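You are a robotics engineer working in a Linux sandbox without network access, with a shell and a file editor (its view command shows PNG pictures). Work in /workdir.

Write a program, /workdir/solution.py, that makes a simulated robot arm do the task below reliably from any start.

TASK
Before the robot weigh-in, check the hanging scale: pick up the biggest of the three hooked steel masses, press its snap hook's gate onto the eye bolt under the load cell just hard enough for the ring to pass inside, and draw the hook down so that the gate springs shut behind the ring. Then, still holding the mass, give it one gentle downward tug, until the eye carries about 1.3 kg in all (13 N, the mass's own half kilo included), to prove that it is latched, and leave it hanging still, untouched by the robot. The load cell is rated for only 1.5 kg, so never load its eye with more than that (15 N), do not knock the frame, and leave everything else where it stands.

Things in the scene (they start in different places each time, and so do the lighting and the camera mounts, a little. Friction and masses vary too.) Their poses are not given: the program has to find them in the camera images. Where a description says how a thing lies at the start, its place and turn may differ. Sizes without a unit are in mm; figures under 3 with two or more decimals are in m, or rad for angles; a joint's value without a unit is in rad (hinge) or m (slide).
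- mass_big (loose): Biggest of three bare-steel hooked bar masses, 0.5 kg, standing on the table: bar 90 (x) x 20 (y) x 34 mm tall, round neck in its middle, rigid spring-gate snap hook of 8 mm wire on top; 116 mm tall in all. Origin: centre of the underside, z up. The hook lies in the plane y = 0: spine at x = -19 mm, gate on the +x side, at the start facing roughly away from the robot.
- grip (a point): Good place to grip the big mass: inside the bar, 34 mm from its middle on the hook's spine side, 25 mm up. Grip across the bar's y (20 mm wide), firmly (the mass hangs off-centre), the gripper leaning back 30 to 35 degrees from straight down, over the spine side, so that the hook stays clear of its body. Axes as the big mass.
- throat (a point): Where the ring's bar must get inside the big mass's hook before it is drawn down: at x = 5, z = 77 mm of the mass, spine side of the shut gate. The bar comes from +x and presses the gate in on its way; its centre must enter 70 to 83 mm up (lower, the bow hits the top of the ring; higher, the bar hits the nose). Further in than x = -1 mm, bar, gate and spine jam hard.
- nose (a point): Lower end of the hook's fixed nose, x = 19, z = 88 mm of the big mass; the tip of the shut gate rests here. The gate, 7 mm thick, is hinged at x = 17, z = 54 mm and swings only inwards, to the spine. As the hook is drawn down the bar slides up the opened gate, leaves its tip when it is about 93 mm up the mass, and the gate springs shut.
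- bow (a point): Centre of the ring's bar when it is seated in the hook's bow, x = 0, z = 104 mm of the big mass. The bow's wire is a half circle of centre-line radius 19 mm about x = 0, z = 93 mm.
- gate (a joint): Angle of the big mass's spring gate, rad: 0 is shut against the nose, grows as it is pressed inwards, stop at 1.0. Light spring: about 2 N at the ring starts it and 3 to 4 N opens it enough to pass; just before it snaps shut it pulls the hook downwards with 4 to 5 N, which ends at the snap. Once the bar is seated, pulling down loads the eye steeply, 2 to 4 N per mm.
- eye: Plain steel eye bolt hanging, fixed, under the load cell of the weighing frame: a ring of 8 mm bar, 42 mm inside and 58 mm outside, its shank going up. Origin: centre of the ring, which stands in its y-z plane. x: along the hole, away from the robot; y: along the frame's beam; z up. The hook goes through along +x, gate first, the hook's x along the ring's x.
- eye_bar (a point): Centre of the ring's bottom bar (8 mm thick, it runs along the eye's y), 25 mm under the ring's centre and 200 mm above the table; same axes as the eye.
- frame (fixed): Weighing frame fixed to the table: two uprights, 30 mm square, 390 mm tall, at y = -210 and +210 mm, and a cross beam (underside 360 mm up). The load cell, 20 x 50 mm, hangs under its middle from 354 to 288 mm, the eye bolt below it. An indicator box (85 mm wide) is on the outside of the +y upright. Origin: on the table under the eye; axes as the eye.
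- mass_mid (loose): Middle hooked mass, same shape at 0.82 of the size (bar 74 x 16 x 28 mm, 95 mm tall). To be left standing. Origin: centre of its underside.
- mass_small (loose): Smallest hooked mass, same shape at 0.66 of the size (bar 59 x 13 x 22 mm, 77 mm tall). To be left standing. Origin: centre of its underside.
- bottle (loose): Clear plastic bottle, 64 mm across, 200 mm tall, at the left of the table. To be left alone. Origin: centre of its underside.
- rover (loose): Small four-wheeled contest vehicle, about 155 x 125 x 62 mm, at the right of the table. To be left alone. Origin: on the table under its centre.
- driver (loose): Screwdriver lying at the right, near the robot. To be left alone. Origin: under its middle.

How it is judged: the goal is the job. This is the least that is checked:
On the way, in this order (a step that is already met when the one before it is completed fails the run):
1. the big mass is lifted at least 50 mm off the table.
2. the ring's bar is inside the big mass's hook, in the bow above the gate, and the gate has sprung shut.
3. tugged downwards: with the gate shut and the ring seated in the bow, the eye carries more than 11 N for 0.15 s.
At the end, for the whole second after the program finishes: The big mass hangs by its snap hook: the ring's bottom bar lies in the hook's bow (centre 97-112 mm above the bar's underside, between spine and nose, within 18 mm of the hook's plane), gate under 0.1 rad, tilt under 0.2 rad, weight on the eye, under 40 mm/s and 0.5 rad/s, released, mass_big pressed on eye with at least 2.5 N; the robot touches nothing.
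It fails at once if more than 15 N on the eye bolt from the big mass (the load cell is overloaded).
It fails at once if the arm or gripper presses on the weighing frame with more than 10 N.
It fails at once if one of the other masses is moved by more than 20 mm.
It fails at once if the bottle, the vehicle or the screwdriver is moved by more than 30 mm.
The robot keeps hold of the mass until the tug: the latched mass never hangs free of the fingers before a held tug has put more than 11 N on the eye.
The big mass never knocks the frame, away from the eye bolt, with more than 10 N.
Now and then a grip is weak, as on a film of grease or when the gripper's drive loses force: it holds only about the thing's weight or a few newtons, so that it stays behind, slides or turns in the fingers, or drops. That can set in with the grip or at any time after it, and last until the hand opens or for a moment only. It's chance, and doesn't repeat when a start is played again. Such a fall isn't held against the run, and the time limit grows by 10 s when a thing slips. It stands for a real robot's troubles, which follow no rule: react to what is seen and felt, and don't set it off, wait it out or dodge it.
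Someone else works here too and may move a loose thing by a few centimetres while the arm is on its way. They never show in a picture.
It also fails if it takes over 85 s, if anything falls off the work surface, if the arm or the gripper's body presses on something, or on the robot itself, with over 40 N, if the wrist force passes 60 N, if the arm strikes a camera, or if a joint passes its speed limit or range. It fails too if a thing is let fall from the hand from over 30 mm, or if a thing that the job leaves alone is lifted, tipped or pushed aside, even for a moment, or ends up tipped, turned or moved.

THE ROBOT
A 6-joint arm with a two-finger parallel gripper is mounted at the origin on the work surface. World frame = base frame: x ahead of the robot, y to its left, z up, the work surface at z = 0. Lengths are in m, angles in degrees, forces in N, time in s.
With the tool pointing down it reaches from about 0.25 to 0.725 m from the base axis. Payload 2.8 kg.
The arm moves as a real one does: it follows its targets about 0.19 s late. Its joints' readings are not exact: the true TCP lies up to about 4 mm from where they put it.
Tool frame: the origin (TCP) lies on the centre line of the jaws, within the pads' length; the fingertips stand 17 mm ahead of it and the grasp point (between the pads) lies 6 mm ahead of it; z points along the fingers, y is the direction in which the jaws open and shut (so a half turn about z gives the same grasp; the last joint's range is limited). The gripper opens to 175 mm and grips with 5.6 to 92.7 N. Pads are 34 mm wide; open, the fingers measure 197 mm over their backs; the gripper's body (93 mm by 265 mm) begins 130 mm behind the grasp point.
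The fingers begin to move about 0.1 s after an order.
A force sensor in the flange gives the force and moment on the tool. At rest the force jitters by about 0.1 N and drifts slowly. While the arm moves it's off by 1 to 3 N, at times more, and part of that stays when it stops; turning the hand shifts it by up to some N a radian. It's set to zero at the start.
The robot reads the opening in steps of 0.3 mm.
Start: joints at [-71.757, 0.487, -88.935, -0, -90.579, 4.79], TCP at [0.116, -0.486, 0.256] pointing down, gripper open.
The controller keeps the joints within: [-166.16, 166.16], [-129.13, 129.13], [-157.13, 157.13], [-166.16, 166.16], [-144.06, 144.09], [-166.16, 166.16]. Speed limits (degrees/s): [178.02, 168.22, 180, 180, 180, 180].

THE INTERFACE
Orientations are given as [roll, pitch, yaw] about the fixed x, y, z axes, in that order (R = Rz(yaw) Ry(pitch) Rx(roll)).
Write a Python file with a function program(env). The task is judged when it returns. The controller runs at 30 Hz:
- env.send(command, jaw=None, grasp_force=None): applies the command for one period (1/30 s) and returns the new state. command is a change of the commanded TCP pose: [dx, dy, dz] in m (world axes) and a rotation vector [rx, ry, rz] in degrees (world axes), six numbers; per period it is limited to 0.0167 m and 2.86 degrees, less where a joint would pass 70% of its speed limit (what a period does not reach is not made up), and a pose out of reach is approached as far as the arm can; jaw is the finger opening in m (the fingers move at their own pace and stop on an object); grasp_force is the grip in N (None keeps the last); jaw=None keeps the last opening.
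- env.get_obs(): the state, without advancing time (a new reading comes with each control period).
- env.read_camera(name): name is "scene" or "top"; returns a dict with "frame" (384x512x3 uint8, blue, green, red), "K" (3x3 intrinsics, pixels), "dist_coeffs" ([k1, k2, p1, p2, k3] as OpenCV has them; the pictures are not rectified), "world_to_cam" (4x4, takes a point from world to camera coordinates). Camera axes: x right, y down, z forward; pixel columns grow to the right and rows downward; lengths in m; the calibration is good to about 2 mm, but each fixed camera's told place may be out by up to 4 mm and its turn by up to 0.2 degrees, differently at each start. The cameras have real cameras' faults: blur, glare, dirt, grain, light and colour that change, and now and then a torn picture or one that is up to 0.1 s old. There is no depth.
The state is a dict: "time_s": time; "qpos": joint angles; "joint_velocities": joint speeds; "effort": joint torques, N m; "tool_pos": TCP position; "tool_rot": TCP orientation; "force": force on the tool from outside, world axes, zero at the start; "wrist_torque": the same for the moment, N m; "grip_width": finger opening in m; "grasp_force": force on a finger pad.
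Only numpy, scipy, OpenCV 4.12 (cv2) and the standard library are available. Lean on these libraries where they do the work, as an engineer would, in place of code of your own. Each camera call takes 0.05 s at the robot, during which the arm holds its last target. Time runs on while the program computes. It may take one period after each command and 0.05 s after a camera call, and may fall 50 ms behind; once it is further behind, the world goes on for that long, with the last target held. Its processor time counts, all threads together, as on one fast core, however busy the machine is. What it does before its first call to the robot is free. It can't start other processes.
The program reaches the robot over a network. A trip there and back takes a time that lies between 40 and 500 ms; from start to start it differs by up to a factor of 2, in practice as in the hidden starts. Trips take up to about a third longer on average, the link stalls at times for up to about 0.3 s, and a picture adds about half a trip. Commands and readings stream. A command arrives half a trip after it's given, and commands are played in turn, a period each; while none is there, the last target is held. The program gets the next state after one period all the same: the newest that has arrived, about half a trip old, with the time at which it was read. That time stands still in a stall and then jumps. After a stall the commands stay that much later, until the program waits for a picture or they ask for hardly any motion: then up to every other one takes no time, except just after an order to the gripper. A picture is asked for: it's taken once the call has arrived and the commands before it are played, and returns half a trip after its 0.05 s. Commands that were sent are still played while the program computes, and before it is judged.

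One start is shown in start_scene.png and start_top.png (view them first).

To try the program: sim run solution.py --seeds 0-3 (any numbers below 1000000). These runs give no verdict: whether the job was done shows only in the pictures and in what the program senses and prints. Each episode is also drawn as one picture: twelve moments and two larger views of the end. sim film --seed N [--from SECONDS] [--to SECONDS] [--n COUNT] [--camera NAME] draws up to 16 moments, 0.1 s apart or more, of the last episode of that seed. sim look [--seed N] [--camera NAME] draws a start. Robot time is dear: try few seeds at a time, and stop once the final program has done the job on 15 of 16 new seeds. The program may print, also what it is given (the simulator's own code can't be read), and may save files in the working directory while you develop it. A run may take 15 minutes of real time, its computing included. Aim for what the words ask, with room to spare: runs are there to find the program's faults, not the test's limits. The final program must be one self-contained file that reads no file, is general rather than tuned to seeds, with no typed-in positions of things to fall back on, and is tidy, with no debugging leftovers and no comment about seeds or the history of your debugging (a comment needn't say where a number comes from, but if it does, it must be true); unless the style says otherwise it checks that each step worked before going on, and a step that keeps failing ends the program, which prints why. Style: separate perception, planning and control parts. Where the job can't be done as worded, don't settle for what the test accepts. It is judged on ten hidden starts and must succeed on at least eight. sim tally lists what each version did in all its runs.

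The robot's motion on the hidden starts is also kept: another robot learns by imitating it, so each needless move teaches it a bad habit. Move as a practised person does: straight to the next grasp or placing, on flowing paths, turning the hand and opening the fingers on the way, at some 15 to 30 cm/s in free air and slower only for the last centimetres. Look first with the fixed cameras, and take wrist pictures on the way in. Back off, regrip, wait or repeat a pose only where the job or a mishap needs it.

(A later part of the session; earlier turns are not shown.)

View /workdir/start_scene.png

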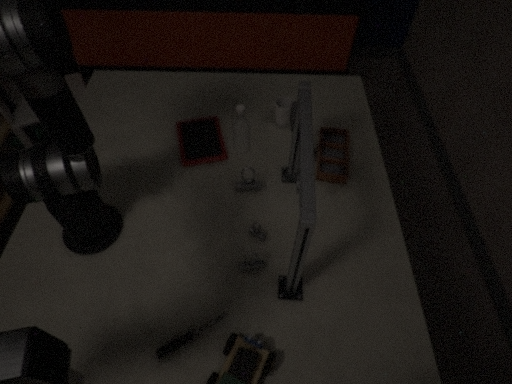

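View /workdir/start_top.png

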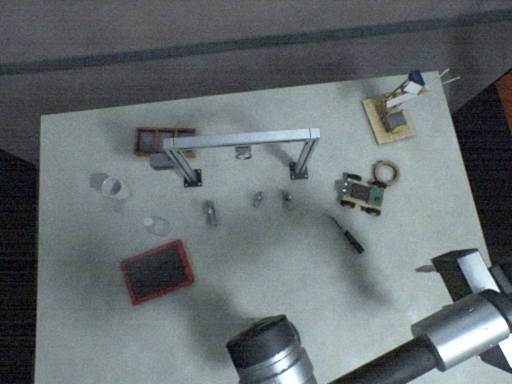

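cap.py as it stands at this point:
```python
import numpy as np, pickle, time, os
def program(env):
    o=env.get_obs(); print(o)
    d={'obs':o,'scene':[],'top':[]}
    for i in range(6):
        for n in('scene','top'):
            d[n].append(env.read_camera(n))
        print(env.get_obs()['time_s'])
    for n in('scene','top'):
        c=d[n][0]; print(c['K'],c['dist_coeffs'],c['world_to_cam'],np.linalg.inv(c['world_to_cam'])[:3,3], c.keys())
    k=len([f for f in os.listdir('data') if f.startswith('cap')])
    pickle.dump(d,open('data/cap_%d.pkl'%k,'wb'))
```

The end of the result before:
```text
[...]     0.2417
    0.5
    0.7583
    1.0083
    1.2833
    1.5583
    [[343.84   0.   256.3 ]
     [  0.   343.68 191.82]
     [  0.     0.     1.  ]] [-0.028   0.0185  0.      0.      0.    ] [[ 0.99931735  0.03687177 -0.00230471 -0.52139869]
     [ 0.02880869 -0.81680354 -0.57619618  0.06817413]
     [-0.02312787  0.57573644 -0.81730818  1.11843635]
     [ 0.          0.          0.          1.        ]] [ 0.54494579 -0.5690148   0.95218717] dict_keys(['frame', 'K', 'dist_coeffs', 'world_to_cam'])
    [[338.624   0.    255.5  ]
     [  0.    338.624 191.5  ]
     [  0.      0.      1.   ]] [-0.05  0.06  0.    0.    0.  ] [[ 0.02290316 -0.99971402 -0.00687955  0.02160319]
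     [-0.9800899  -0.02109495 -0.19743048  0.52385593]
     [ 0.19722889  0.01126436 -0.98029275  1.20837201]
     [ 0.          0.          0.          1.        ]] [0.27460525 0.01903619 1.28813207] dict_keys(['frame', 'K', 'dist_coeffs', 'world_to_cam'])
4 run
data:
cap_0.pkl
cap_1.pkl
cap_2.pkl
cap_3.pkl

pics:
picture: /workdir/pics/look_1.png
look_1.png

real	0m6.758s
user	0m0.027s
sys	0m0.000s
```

```bash
cd /workdir; cat > v.py <<'E'
import pickle,numpy as np,cv2,sys
def proj(c,P):
    T=c['world_to_cam'];r=cv2.Rodrigues(T[:3,:3])[0]
    return cv2.projectPoints(np.array(P,float).reshape(-1,3),r,T[:3,3],c['K'],c['dist_coeffs'])[0].reshape(-1,2)
if __name__=='__main__':
  for k in map(int,sys.argv[1:]):
    d=pickle.load(open(f'data/cap_{k}.pkl','rb'))
    out=[]
    for n in('scene','top'):
        im=np.mean([c['frame'] for c in d[n]],0)
        u,v=proj(d[n][0],[0.55,0,0.12])[0].astype(int)
        cr=im[max(v-110,0):v+130,u-110:u+110]
        cr=np.clip(cr/np.percentile(cr,99.5)*255,0,255).astype(np.uint8)
        out.append(cv2.resize(cr,(880,960),interpolation=cv2.INTER_CUBIC))
    cv2.imwrite(f'pics/v{k}.png',np.hstack(out))
E
python3 v.py 0 1 2 3
```

View /workdir/pics/look_1.png

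View /workdir/pics/v0.png

View /workdir/pics/v1.png

View /workdir/pics/v2.png

View /workdir/pics/v3.png

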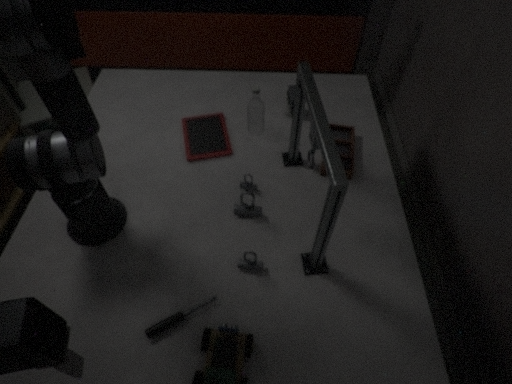

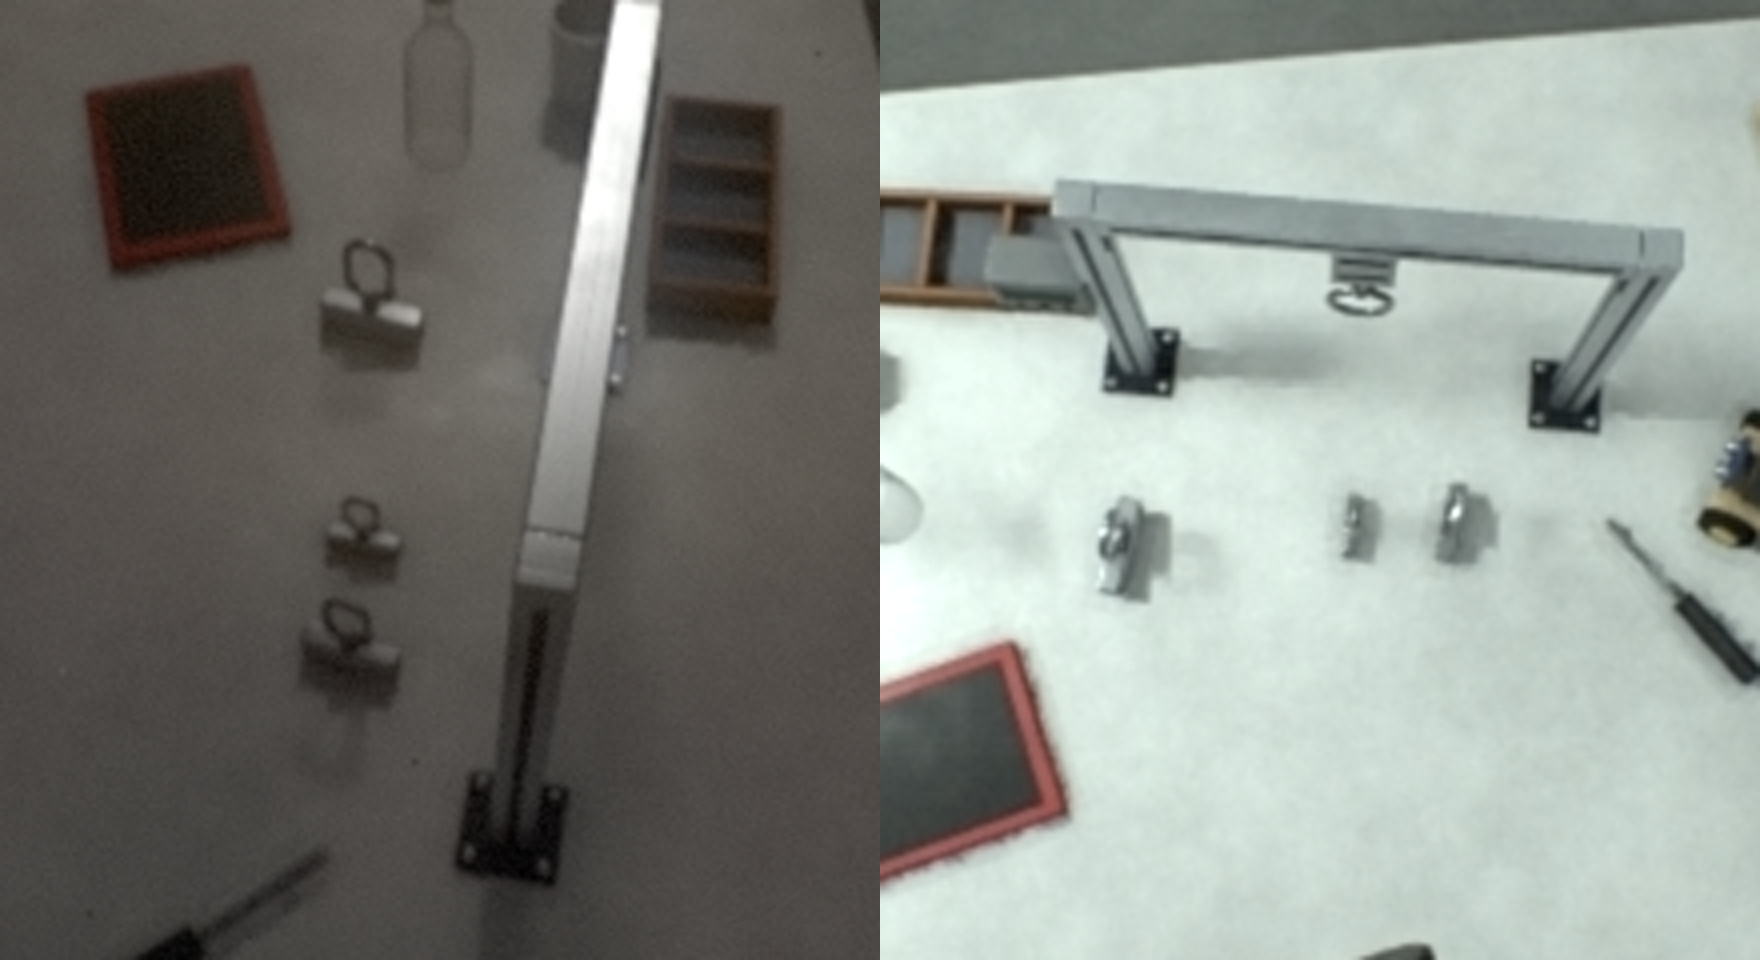

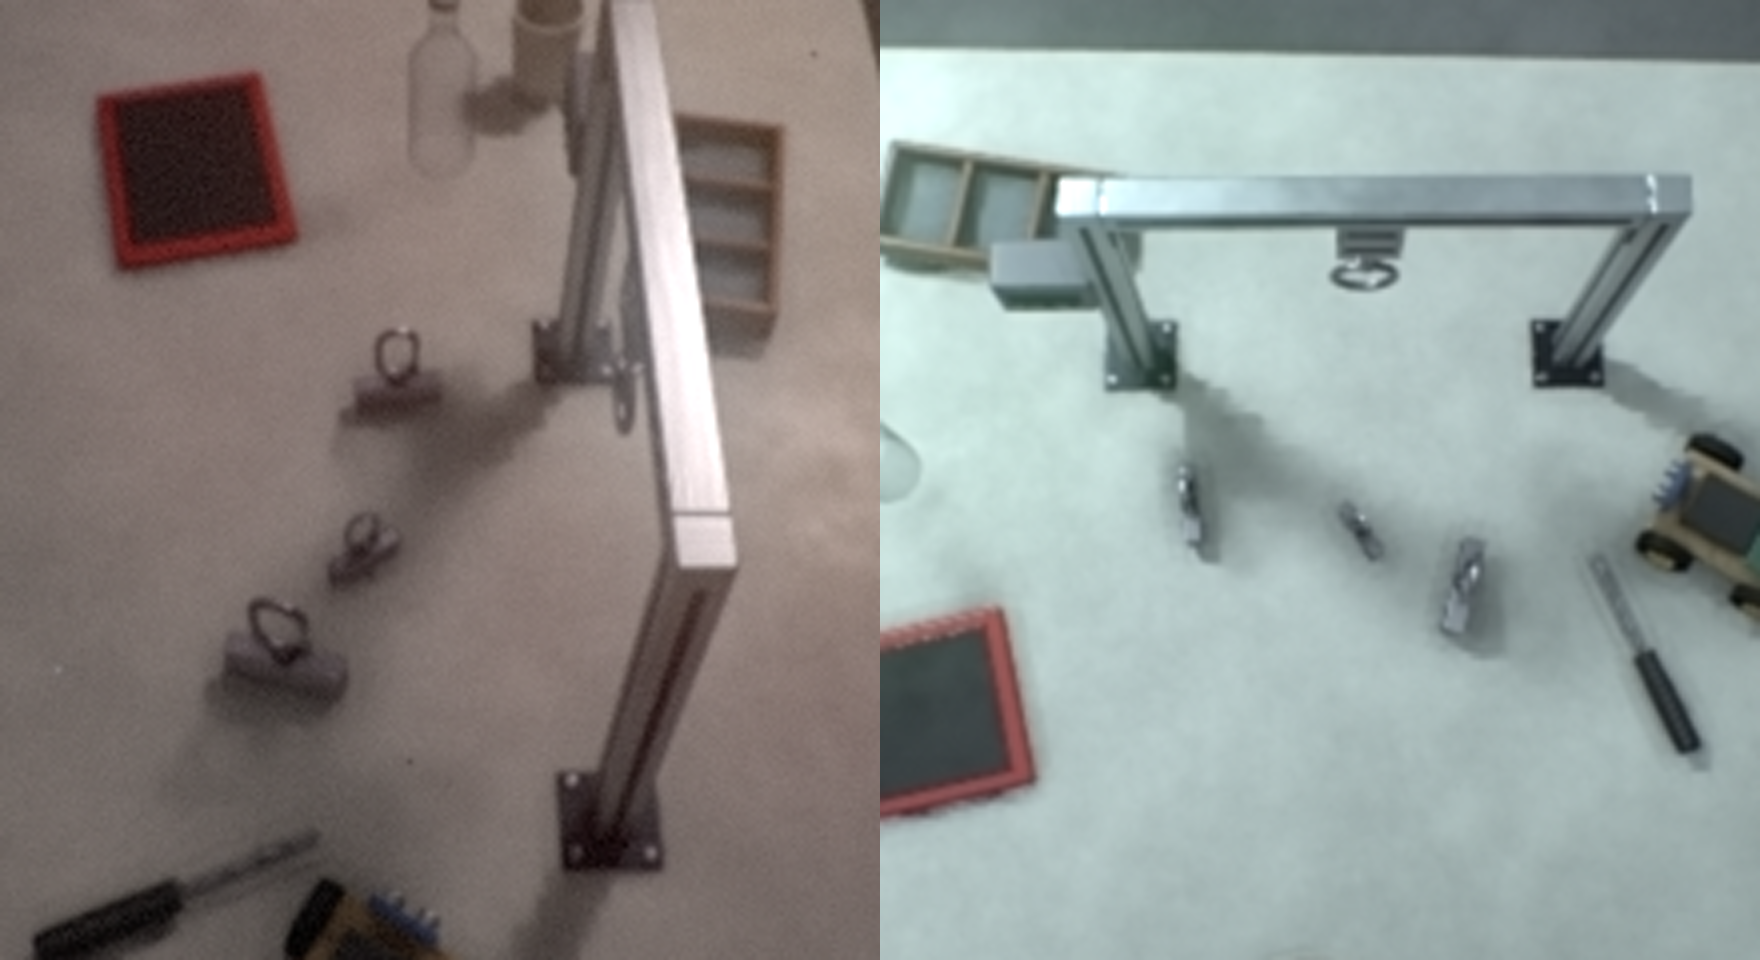

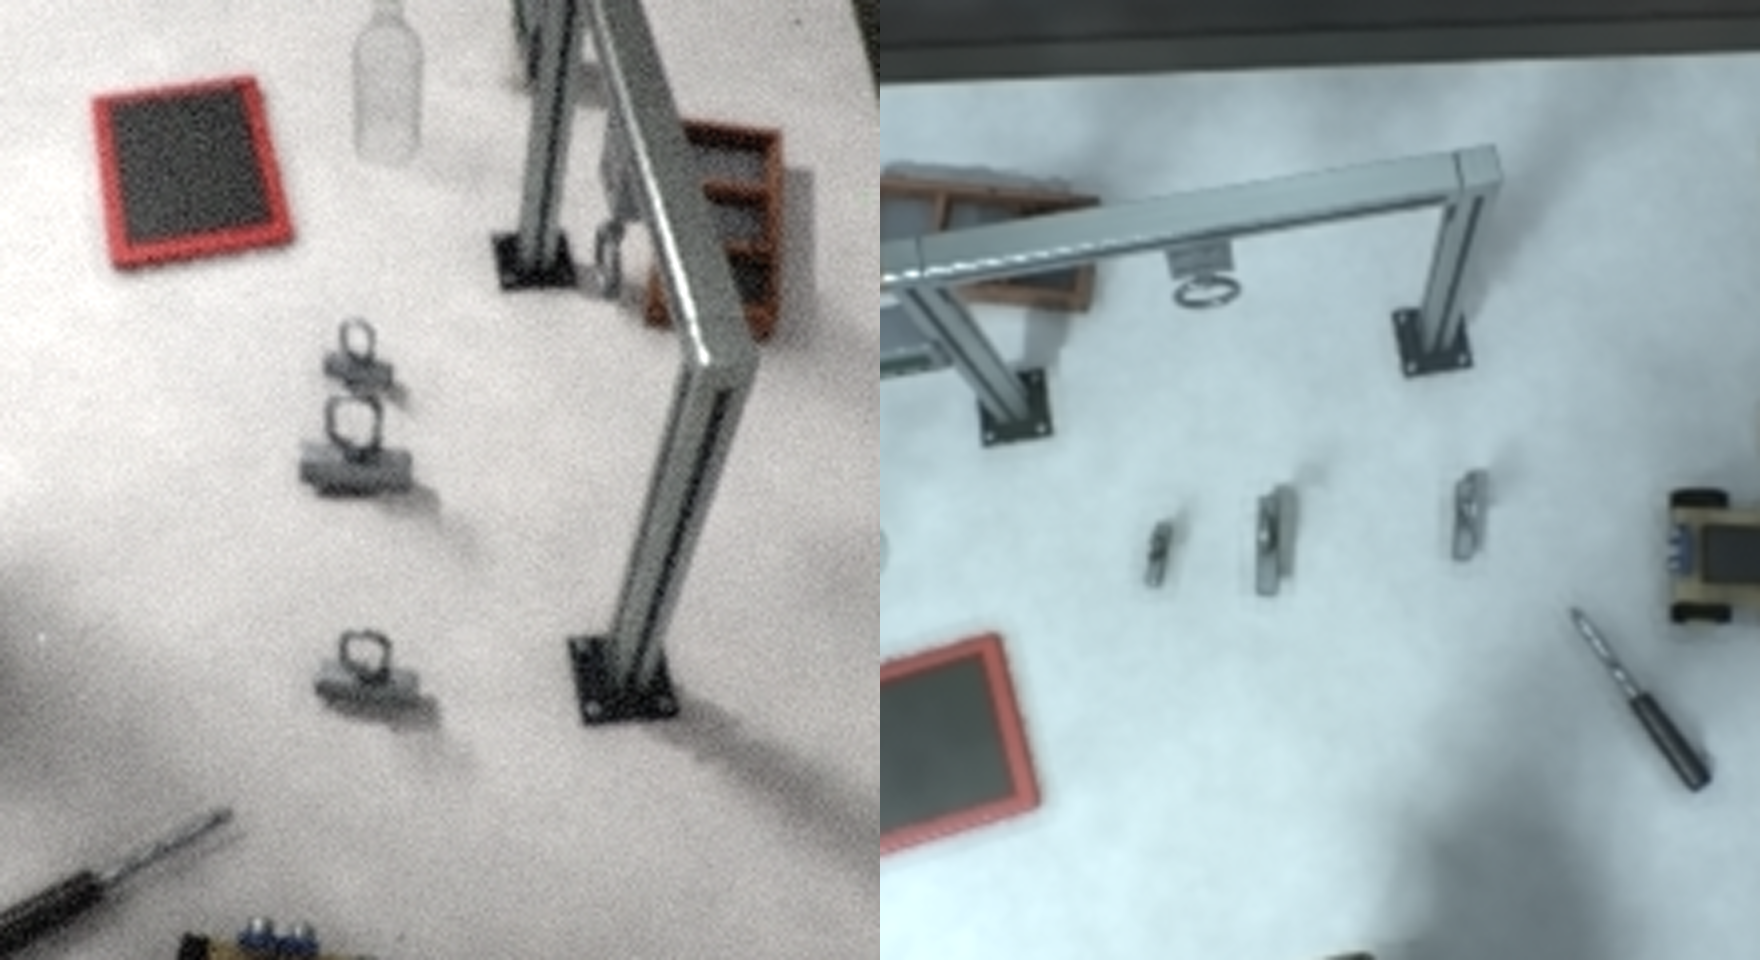

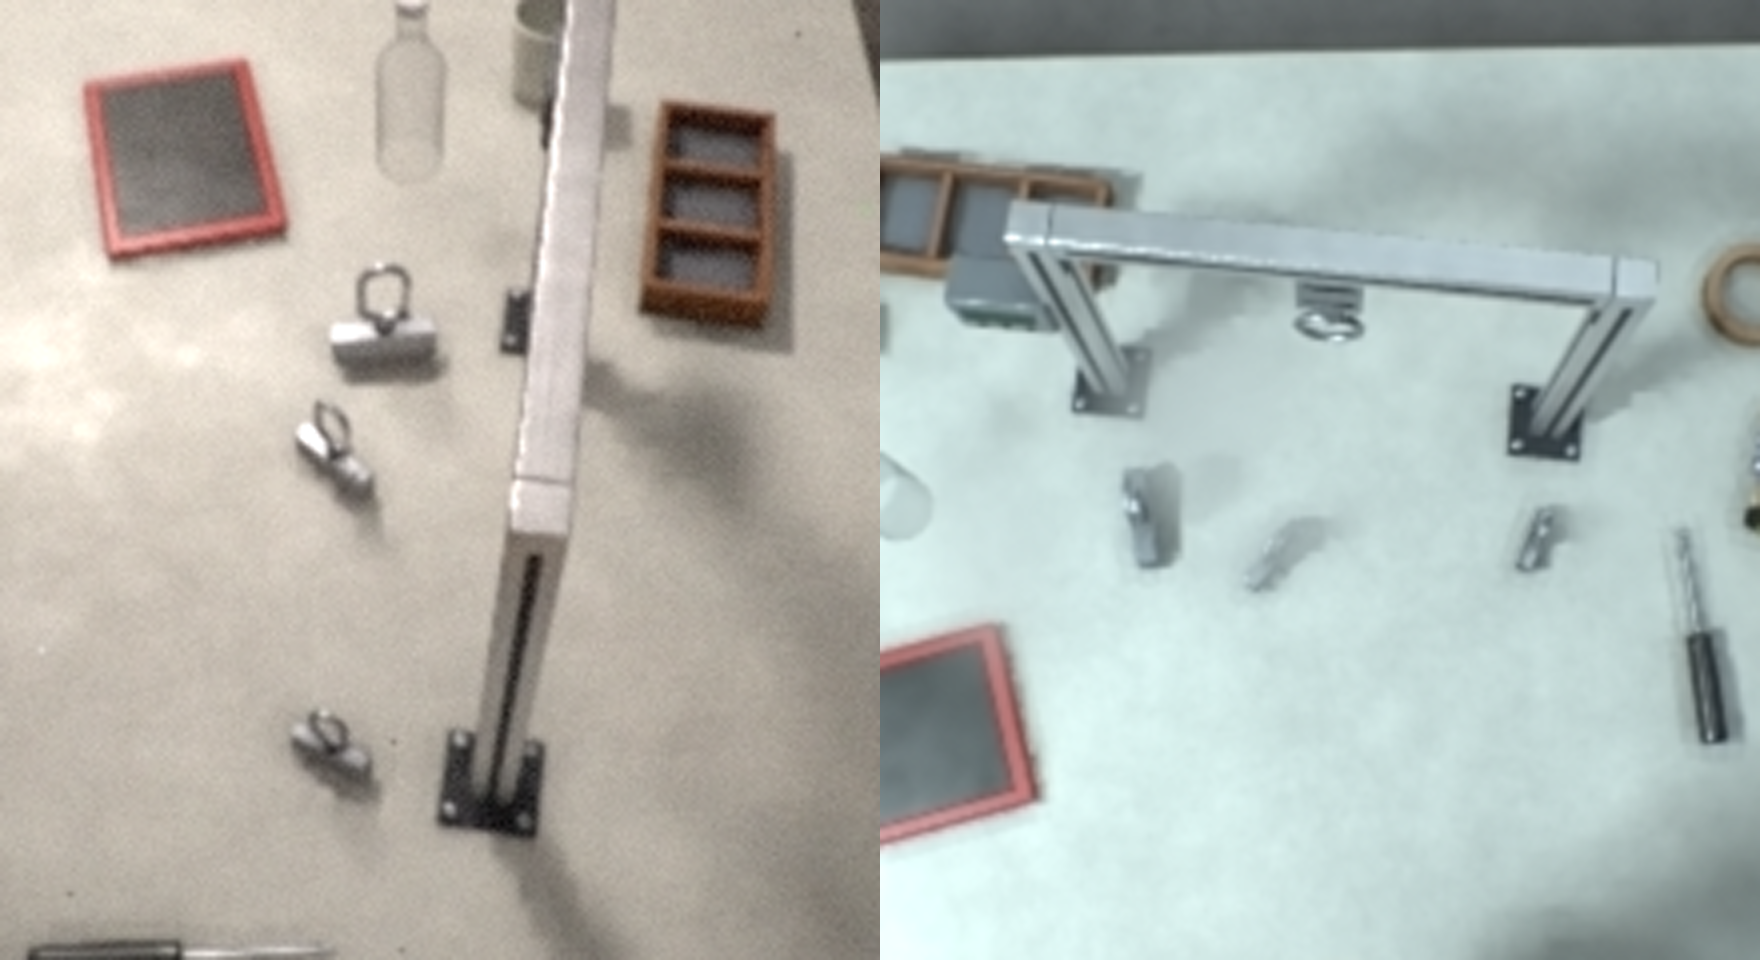

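```bash
cd /workdir; sed -i 's/o=env.get_obs(); print(o)/o=env.get_obs()/; /print(/d; /^    for n in(.scene.,.top.):$/d' cap.py; sed -i 's/range(6)/range(4)/' cap.py; cat cap.py; sim run cap.py --seeds 4-19 | grep seed; ls pics data; sim look --seed 1 --camera foo
cat > m.py <<'E'
from v import *
out=[]
for k in range(20):
    d=pickle.load(open(f'data/cap_{k}.pkl','rb'));o=[]
    for n in('scene','top'):
        im=np.mean([c['frame'] for c in d[n]],0)
        u,v=proj(d[n][0],[0.55,0,0.12])[0].astype(int)
        cr=im[v-100:v+120,u-110:u+110] if n=='top' else im[v-100:v+120,u-90:u+90]
        o.append(np.clip(cr/np.percentile(cr,99.5)*255,0,255).astype(np.uint8))
    out.append(np.hstack(o))
cv2.imwrite('pics/m.png',cv2.resize(np.vstack([np.hstack(out[i:i+4]) for i in range(0,20,4)]),None,fx=1.25,fy=1.25))
E
python3 m.py
```

View /workdir/pics/m.png

```text
import numpy as np, pickle, time, os
def program(env):
    o=env.get_obs()
    d={'obs':o,'scene':[],'top':[]}
    for i in range(4):
        for n in('scene','top'):
            d[n].append(env.read_camera(n))
    k=len([f for f in os.listdir('data') if f.startswith('cap')])
    pickle.dump(d,open('data/cap_%d.pkl'%k,'wb'))
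seed 4: ran (2.24 s)
seed 5: ran (2.61 s)
seed 6: ran (2.62 s)
seed 7: ran (2.37 s)
seed 8: ran (2.28 s)
seed 9: ran (2.63 s)
seed 10: ran (2.24 s)
seed 11: ran (2.51 s)
seed 12: ran (2.23 s)
seed 13: ran (2.4 s)
seed 14: ran (2.28 s)
seed 15: ran (2.29 s)
seed 16: ran (2.63 s)
seed 17: ran (2.29 s)
seed 18: ran (2.28 s)
seed 19: ran (2.36 s)
data:
cap_0.pkl
cap_1.pkl
cap_10.pkl
cap_11.pkl
cap_12.pkl
cap_13.pkl
cap_14.pkl
cap_15.pkl
cap_16.pkl
cap_17.pkl
cap_18.pkl
cap_19.pkl
cap_2.pkl
cap_3.pkl
cap_4.pkl
cap_5.pkl
cap_6.pkl
cap_7.pkl
cap_8.pkl
cap_9.pkl

pics:
look_1.png
v0.png
v1.png
v2.png
v3.png
refused: cameras: scene, top
```

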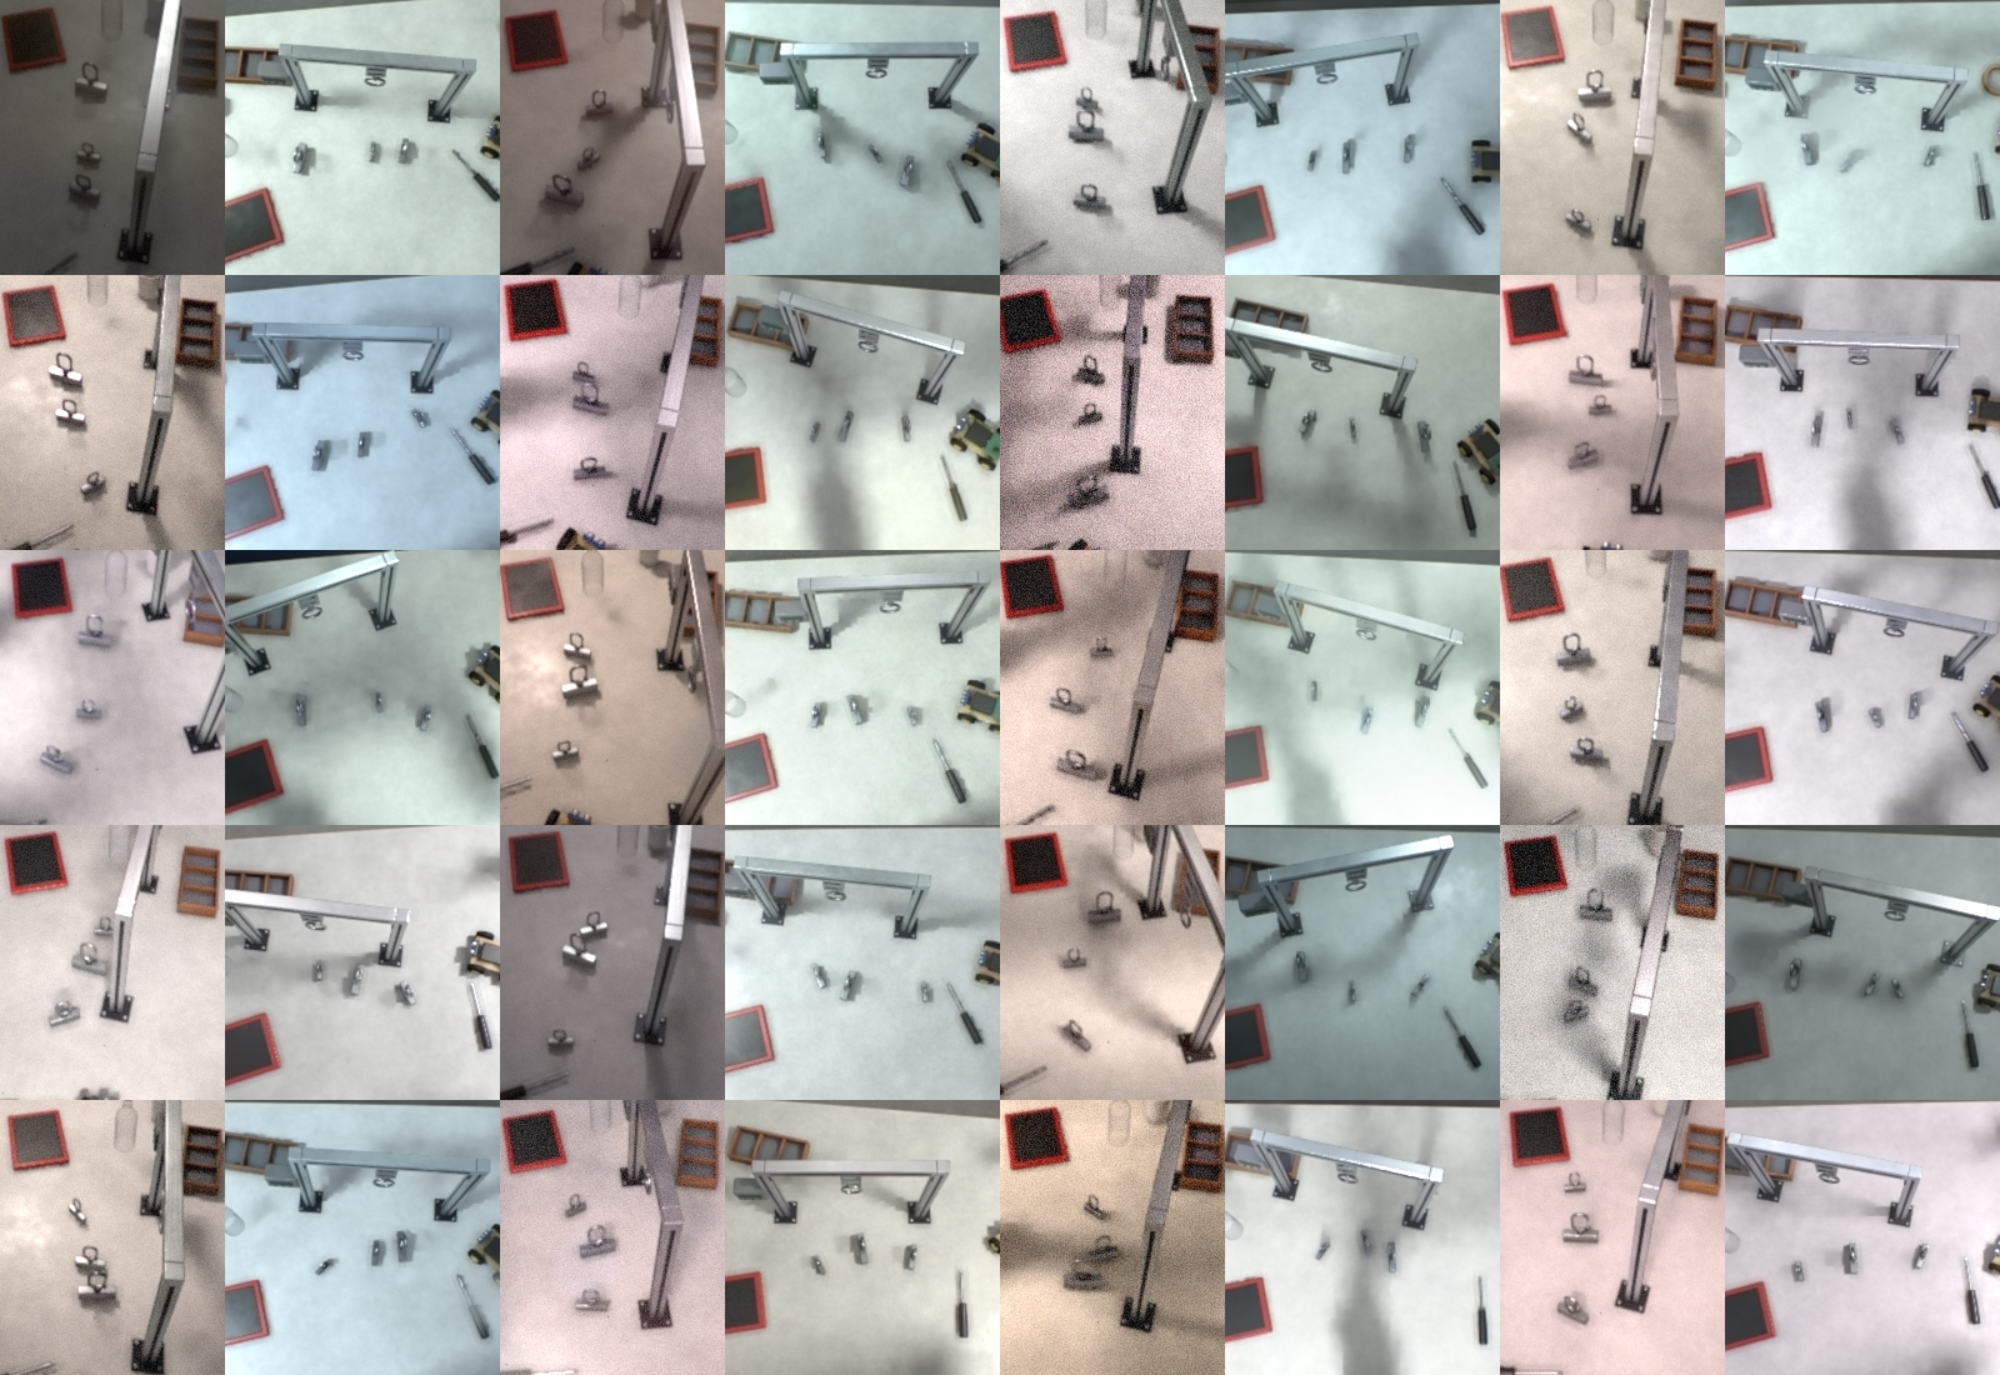

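```bash
cd /workdir; cat > per.py <<'E'
import itertools
import cv2
import numpy as np
from scipy.optimize import minimize
from scipy.spatial.transform import Rotation

cv2.setNumThreads(1)
MM = 1e-3
UP = np.array([0.0, 0.0, 1.0])


def unit(v):
    return v / np.linalg.norm(v, axis=-1, keepdims=True)


class Pose:
    """A rigid transform."""

    def __init__(self, pos=(0, 0, 0), rot=None):
        self.pos = np.array(pos, float)
        self.rot = Rotation.identity() if rot is None else rot

    @staticmethod
    def planar(x, y, yaw):
        return Pose((x, y, 0), Rotation.from_rotvec(UP * yaw))

    def __mul__(self, other):
        return Pose(self.apply(other.pos), self.rot * other.rot)

    def apply(self, points):
        return self.rot.apply(points) + self.pos

    def inv(self):
        return Pose(-self.rot.inv().apply(self.pos), self.rot.inv())

    def axis(self, i):
        return self.rot.as_matrix()[:, i]

    def shifted(self, offset):
        return Pose(self.pos + offset, self.rot)

    @property
    def yaw(self):
        x = self.axis(0)
        return np.arctan2(x[1], x[0])


def box(x0, x1, y0, y1, z0, z1):
    return np.array([[x0, y0, z0], [x1, y1, z1]], float) * MM


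def hidden_by(boxes, points, viewpoint):
    """Which points have one of the axis-aligned boxes between them and the viewpoint."""
    ray = unit(viewpoint - points) + 1e-9
    hidden = np.zeros(len(points), bool)
    for low, high in boxes:
        a, b = (low - points) / ray, (high - points) / ray
        enter, leave = np.minimum(a, b).max(1), np.maximum(a, b).min(1)
        hidden |= leave > np.maximum(enter, 0) + 1.0 * MM
    return hidden


class Shape:
    """A thing made of boxes and round wires, sampled along the lines that a camera sees."""

    def __init__(self, boxes, wires, spacing, wire_spacing):
        self.boxes = boxes
        rows = []
        for corners in boxes:
            for along in range(3):
                across = [i for i in range(3) if i != along]
                for sides in itertools.product((0, 1), repeat=2):
                    ends = corners.copy()
                    ends[:, across] = corners[sides, across]
                    rows += self._sample(ends, 0.0, spacing)
        for line, radius in wires:
            rows += self._sample(line, radius, wire_spacing)
        rows = np.array(rows)
        self.points, self.tangents, self.radii = rows[:, :3], rows[:, 3:6], rows[:, 6]

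    @staticmethod
    def _sample(line, radius, spacing):
        steps = np.diff(line, axis=0)
        arc = np.r_[0, np.cumsum(np.linalg.norm(steps, axis=1))]
        count = max(1, round(arc[-1] / spacing))
        rows = []
        for s in (np.arange(count) + 0.5) * arc[-1] / count:
            i = np.searchsorted(arc, s) - 1
            rows.append(np.r_[line[i] + unit(steps[i]) * (s - arc[i]), unit(steps[i]), radius])
        return rows

    def outline(self, pose, view, occluders=()):
        """Visible edge points: position and direction across the edge in the thing's axes,
        and whether the edge is a wire's flank, which is dark on its inner side."""
        viewpoint = pose.inv().apply(view.centre)
        keep = ~hidden_by(self.boxes, self.points, viewpoint)
        for boxes, where in occluders:
            back = where.inv()
            keep &= ~hidden_by(boxes, (back * pose).apply(self.points), back.apply(view.centre))
        across = np.cross(self.tangents, unit(viewpoint - self.points))
        keep &= np.linalg.norm(across, axis=1) > 0.35
        points, across, radii = self.points[keep], unit(across[keep]), self.radii[keep, None]
        wire = radii[:, 0] > 0
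        flank = (across * radii)[wire]
        return (np.vstack([points[~wire], points[wire] + flank, points[wire] - flank]),
                np.vstack([across[~wire], across[wire], -across[wire]]),
                np.r_[np.zeros((~wire).sum(), bool), np.ones(2 * wire.sum(), bool)])


def mass_shape(scale):
    turn = np.linspace(0, np.pi, 13)
    bow = np.c_[19 * np.cos(turn), 0 * turn, 93 + 19 * np.sin(turn)]
    hook = np.vstack([[[0, 0, 45], [17, 0, 54], [19, 0, 88]], bow, [[-19, 0, 56], [0, 0, 45]]])
    return Shape([box(-45, 45, -10, 10, 0, 34) * scale],
                 [(hook * MM * scale, 4 * MM * scale)], 7 * MM * scale, 5 * MM * scale)


def frame_shape(foot=35, fz=6, fy=35):
    turn = np.linspace(0, 2 * np.pi, 25)
    ring = np.c_[0 * turn, 25 * np.sin(turn), 225 + 25 * np.cos(turn)] * MM
    boxes = [box(-15, 15, -225, 225, 360, 390), box(-10, 10, -25, 25, 288, 354)]
    for y in (-210, 210):
        boxes += [box(-15, 15, y - 15, y + 15, fz, 360), box(-foot, foot, y - fy, y + fy, 0, fz)]
    return Shape(boxes, [(ring, 4 * MM)], 12 * MM, 6 * MM)


FRAME = frame_shape()
MASSES = [mass_shape(s) for s in (1.0, 0.82, 0.66)]


class View:
    """Pictures of one camera, merged, rectified, enlarged and turned into an edge field."""

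    ZOOM = 2

    def __init__(self, shots):
        shot = shots[0]
        grey = np.array([s["frame"].astype(np.float32).mean(2) for s in shots])
        grey *= grey.mean() / grey.mean((1, 2), keepdims=True)
        grey = grey.mean(0)
        lens, to_cam = np.array(shot["K"], float), np.array(shot["world_to_cam"], float)
        zoomed = np.diag([self.ZOOM, self.ZOOM, 1.0]) @ lens
        size = (grey.shape[1] * self.ZOOM, grey.shape[0] * self.ZOOM)
        maps = cv2.initUndistortRectifyMap(lens, np.array(shot["dist_coeffs"], float), None, zoomed, size, cv2.CV_32FC1)
        self.grey = cv2.remap(grey, *maps, cv2.INTER_CUBIC, borderMode=cv2.BORDER_REPLICATE)
        self.matrix = zoomed @ to_cam[:3]
        self.centre = np.linalg.inv(to_cam)[:3, 3]
        self._fields = {}

    def field(self, blur):
        """Brightness gradient, its size squashed to 0..1 so that faint edges count too."""
        if blur not in self._fields:
            smooth = cv2.GaussianBlur(self.grey, (0, 0), blur * self.ZOOM)
            smooth = np.log(np.maximum(smooth, 0) + 5)
            gx, gy = (cv2.Sobel(smooth, cv2.CV_32F, *d) for d in ((1, 0), (0, 1)))
            size = cv2.magnitude(gx, gy)
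            level = max(4 * np.median(size[::8, ::8]), 0.15 / blur**.5)
            size += level
            self._fields[blur] = cv2.merge([gx / size, gy / size])
        return self._fields[blur]

    def project(self, points):
        flat = np.asarray(points, np.float32).reshape(-1, 1, 3)
        return cv2.perspectiveTransform(flat, self.matrix).reshape(*np.shape(points)[:-1], 2)

    def match(self, outline, rot, positions, blur):
        """Mean edge evidence for an outline turned by rot and put at each of the positions."""
        points, across, dark = outline
        if len(points) == 0:
            return np.zeros(len(positions))
        points, across = points @ rot.T, across @ rot.T
        middle = points + positions.mean(0)
        normal = unit(self.project(middle + across * MM) - self.project(middle))
        pixels = self.project(points.astype(np.float32) + positions[:, None].astype(np.float32))
        slope = cv2.remap(self.field(blur), pixels, None, cv2.INTER_LINEAR)
        over = slope[..., 0] * normal[:, 0] + slope[..., 1] * normal[:, 1]
        along = slope[..., 0] * normal[:, 1] - slope[..., 1] * normal[:, 0]
        over = np.where(dark, np.maximum(over, -0.3 * over), np.abs(over))
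        return (over - 0.6 * np.abs(along)).mean(1)


def grid(xs, ys, zs=(0.0,)):
    return np.stack(np.meshgrid(xs, ys, zs, indexing="ij"), -1).reshape(-1, 3)


def sweep(shape, views, poses, offsets, blur, occluders=()):
    """Score of each pose (rows) shifted by each offset (columns), averaged over the views."""
    scores = np.zeros((len(poses), len(offsets)))
    for row, pose in zip(scores, poses):
        for view in views:
            outline = shape.outline(pose, view, occluders)
            row += view.match(outline, pose.rot.as_matrix(), pose.pos + offsets, blur)
    return scores / len(views)


def polish(shape, views, start, make_pose, steps, occluders=(), blur=0.6):
    """Best pose near make_pose(start), and its score."""
    outlines = [shape.outline(make_pose(*start), v, occluders) for v in views]

    def cost(p):
        pose = make_pose(*p)
        rot = pose.rot.as_matrix()
        return -np.mean([v.match(o, rot, pose.pos[None], blur)[0] for v, o in zip(views, outlines)])

    simplex = np.vstack([np.zeros(len(steps)), np.diag(steps)]) + start
    fit = minimize(cost, start, method="Nelder-Mead",
                   options=dict(initial_simplex=simplex, xatol=1e-3, fatol=2e-4, maxfev=40 * len(steps)))
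    return fit.x, -fit.fun
E
cat > t1.py <<'E'
from per import *
import pickle,time
def load(k):
    d=pickle.load(open(f'data/cap_{k}.pkl','rb'))
    return View(d['scene'][:4]),View(d['top'][:4])
def draw(v,items,c,half=100,z=3):
    u=v.project(np.array([c]))[0].astype(int)
    cr=cv2.getRectSubPix(v.grey,(2*half+1,2*half+1),(float(u[0]),float(u[1])))
    cr=np.clip(cr/np.percentile(cr,99.5)*255,0,255).astype(np.uint8)
    cr=cv2.cvtColor(cv2.resize(cr,None,fx=z,fy=z,interpolation=cv2.INTER_CUBIC),cv2.COLOR_GRAY2BGR)
    for (s,p),col in zip(items,[(0,0,255),(0,255,0),(255,0,0),(0,255,255)]):
        for q in v.project(p.apply(s.outline(p,v)[0])):
            q=(q-u+half+.5)*z-.5
            cv2.circle(cr,(int(round(q[0])),int(round(q[1]))),1 if z>2 else 0,col,-1)
    return cr
if __name__=='__main__':
  R={}
  for k in range(20):
    t=time.process_time();s,tp=load(k)
    offs=grid(np.arange(-.15,.15,.008),np.arange(-.16,.16,.016)); yaws=np.radians(np.arange(-30,31,2))
    sc=sweep(FRAME,[tp],[Pose.planar(.62,0,a) for a in yaws],offs,1.2)
    i,j=np.unravel_index(sc.argmax(),sc.shape)
    p0=np.r_[offs[j,:2]+[.62,0],yaws[i]]
    p0,_=polish(FRAME,[tp],p0,Pose.planar,[.004,.008,.01],blur=1.2)
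    p,c=polish(FRAME,[tp],p0,Pose.planar,[.002,.002,.01])
    q,_=polish(FRAME,[s],p,Pose.planar,[.005,.005,.01],blur=1.2)
    q,c2=polish(FRAME,[s],q,Pose.planar,[.002,.002,.01])
    print(k,np.round(p*[1e3,1e3,57.3],1),round(sc.max(),2),round(c,2),np.round((q-p)*[1e3,1e3,57.3],1),round(c2,2),round(time.process_time()-t,2))
    R[k]=(p,q)
    if k==1: cv2.imwrite('pics/a.png',np.hstack([draw(s,[(FRAME,Pose.planar(*q))],np.r_[q[:2],.2],165),draw(tp,[(FRAME,Pose.planar(*p))],np.r_[p[:2],.2],165)]))
  pickle.dump(R,open('data/fr.pkl','wb'))
E
OMP_NUM_THREADS=1 python3 t1.py
```

View /workdir/pics/a.png

```text
0 [641.9 -37.9 -10.4] 0.44 0.61 [-6.4  2.9  0. ] 0.56 0.3
1 [668.4 -28.8   1.5] 0.54 0.58 [-2.2  2.3  0.1] 0.45 0.31
2 [655.5  91.9   7.6] 0.48 0.55 [ 4.  -4.8 -0.2] 0.39 0.29
3 [620.6  -4.4  -7.1] 0.43 0.51 [-4.7 -1.4 -0.3] 0.53 0.29
4 [647.4  18.9  -7.2] 0.45 0.53 [ 0.3 -0.3 -0.2] 0.49 0.3
5 [674.1   0.7 -12.6] 0.42 0.53 [0.4 3.9 0.6] 0.44 0.3
6 [602.  117.6  -7.2] 0.41 0.57 [ 1.3  0.  -0.2] 0.34 0.31
7 [ 6.321e+02  1.490e+01 -5.000e-01] 0.45 0.55 [ 1.4  3.4 -0.3] 0.45 0.28
8 [709.1 121.6  15. ] 0.41 0.59 [ 1.8 -2.8  0.1] 0.41 0.3
9 [ 7.107e+02 -7.690e+01  1.000e-01] 0.51 0.52 [-7.3  1.1 -0.1] 0.43 0.3
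10 [637.   -1.3 -13.6] 0.46 0.48 [-1.  -1.1  0.4] 0.4 0.32
11 [647.6 -73.8  -9.8] 0.46 0.59 [2.5 3.1 0. ] 0.47 0.3
12 [602.3 122.9 -11.1] 0.44 0.59 [ 1.7 -3.   0.2] 0.5 0.31
13 [676.8  71.5  -6.8] 0.4 0.55 [-4.4 -1.3 -0.2] 0.55 0.29
14 [702.9  28.   12.8] 0.56 0.58 [ 0.3 -0.7 -0. ] 0.42 0.29
15 [623.2 -76.4 -11.3] 0.49 0.58 [-0.8 -4.9  0.3] 0.39 0.3
16 [642.4 -47.6  -2.6] 0.45 0.55 [ 5.8 -3.7 -0.1] 0.45 0.29
17 [621.1  40.4   5.2] 0.44 0.56 [3.1 4.3 0. ] 0.35 0.29
18 [652.6  44.9 -12.3] 0.48 0.55 [ 3.  -3.4  0.3] 0.38 0.29
19 [655.2  89.8 -12.3] 0.42 0.54 [-3.8 -1.3 -0. ] 0.48 0.29
```

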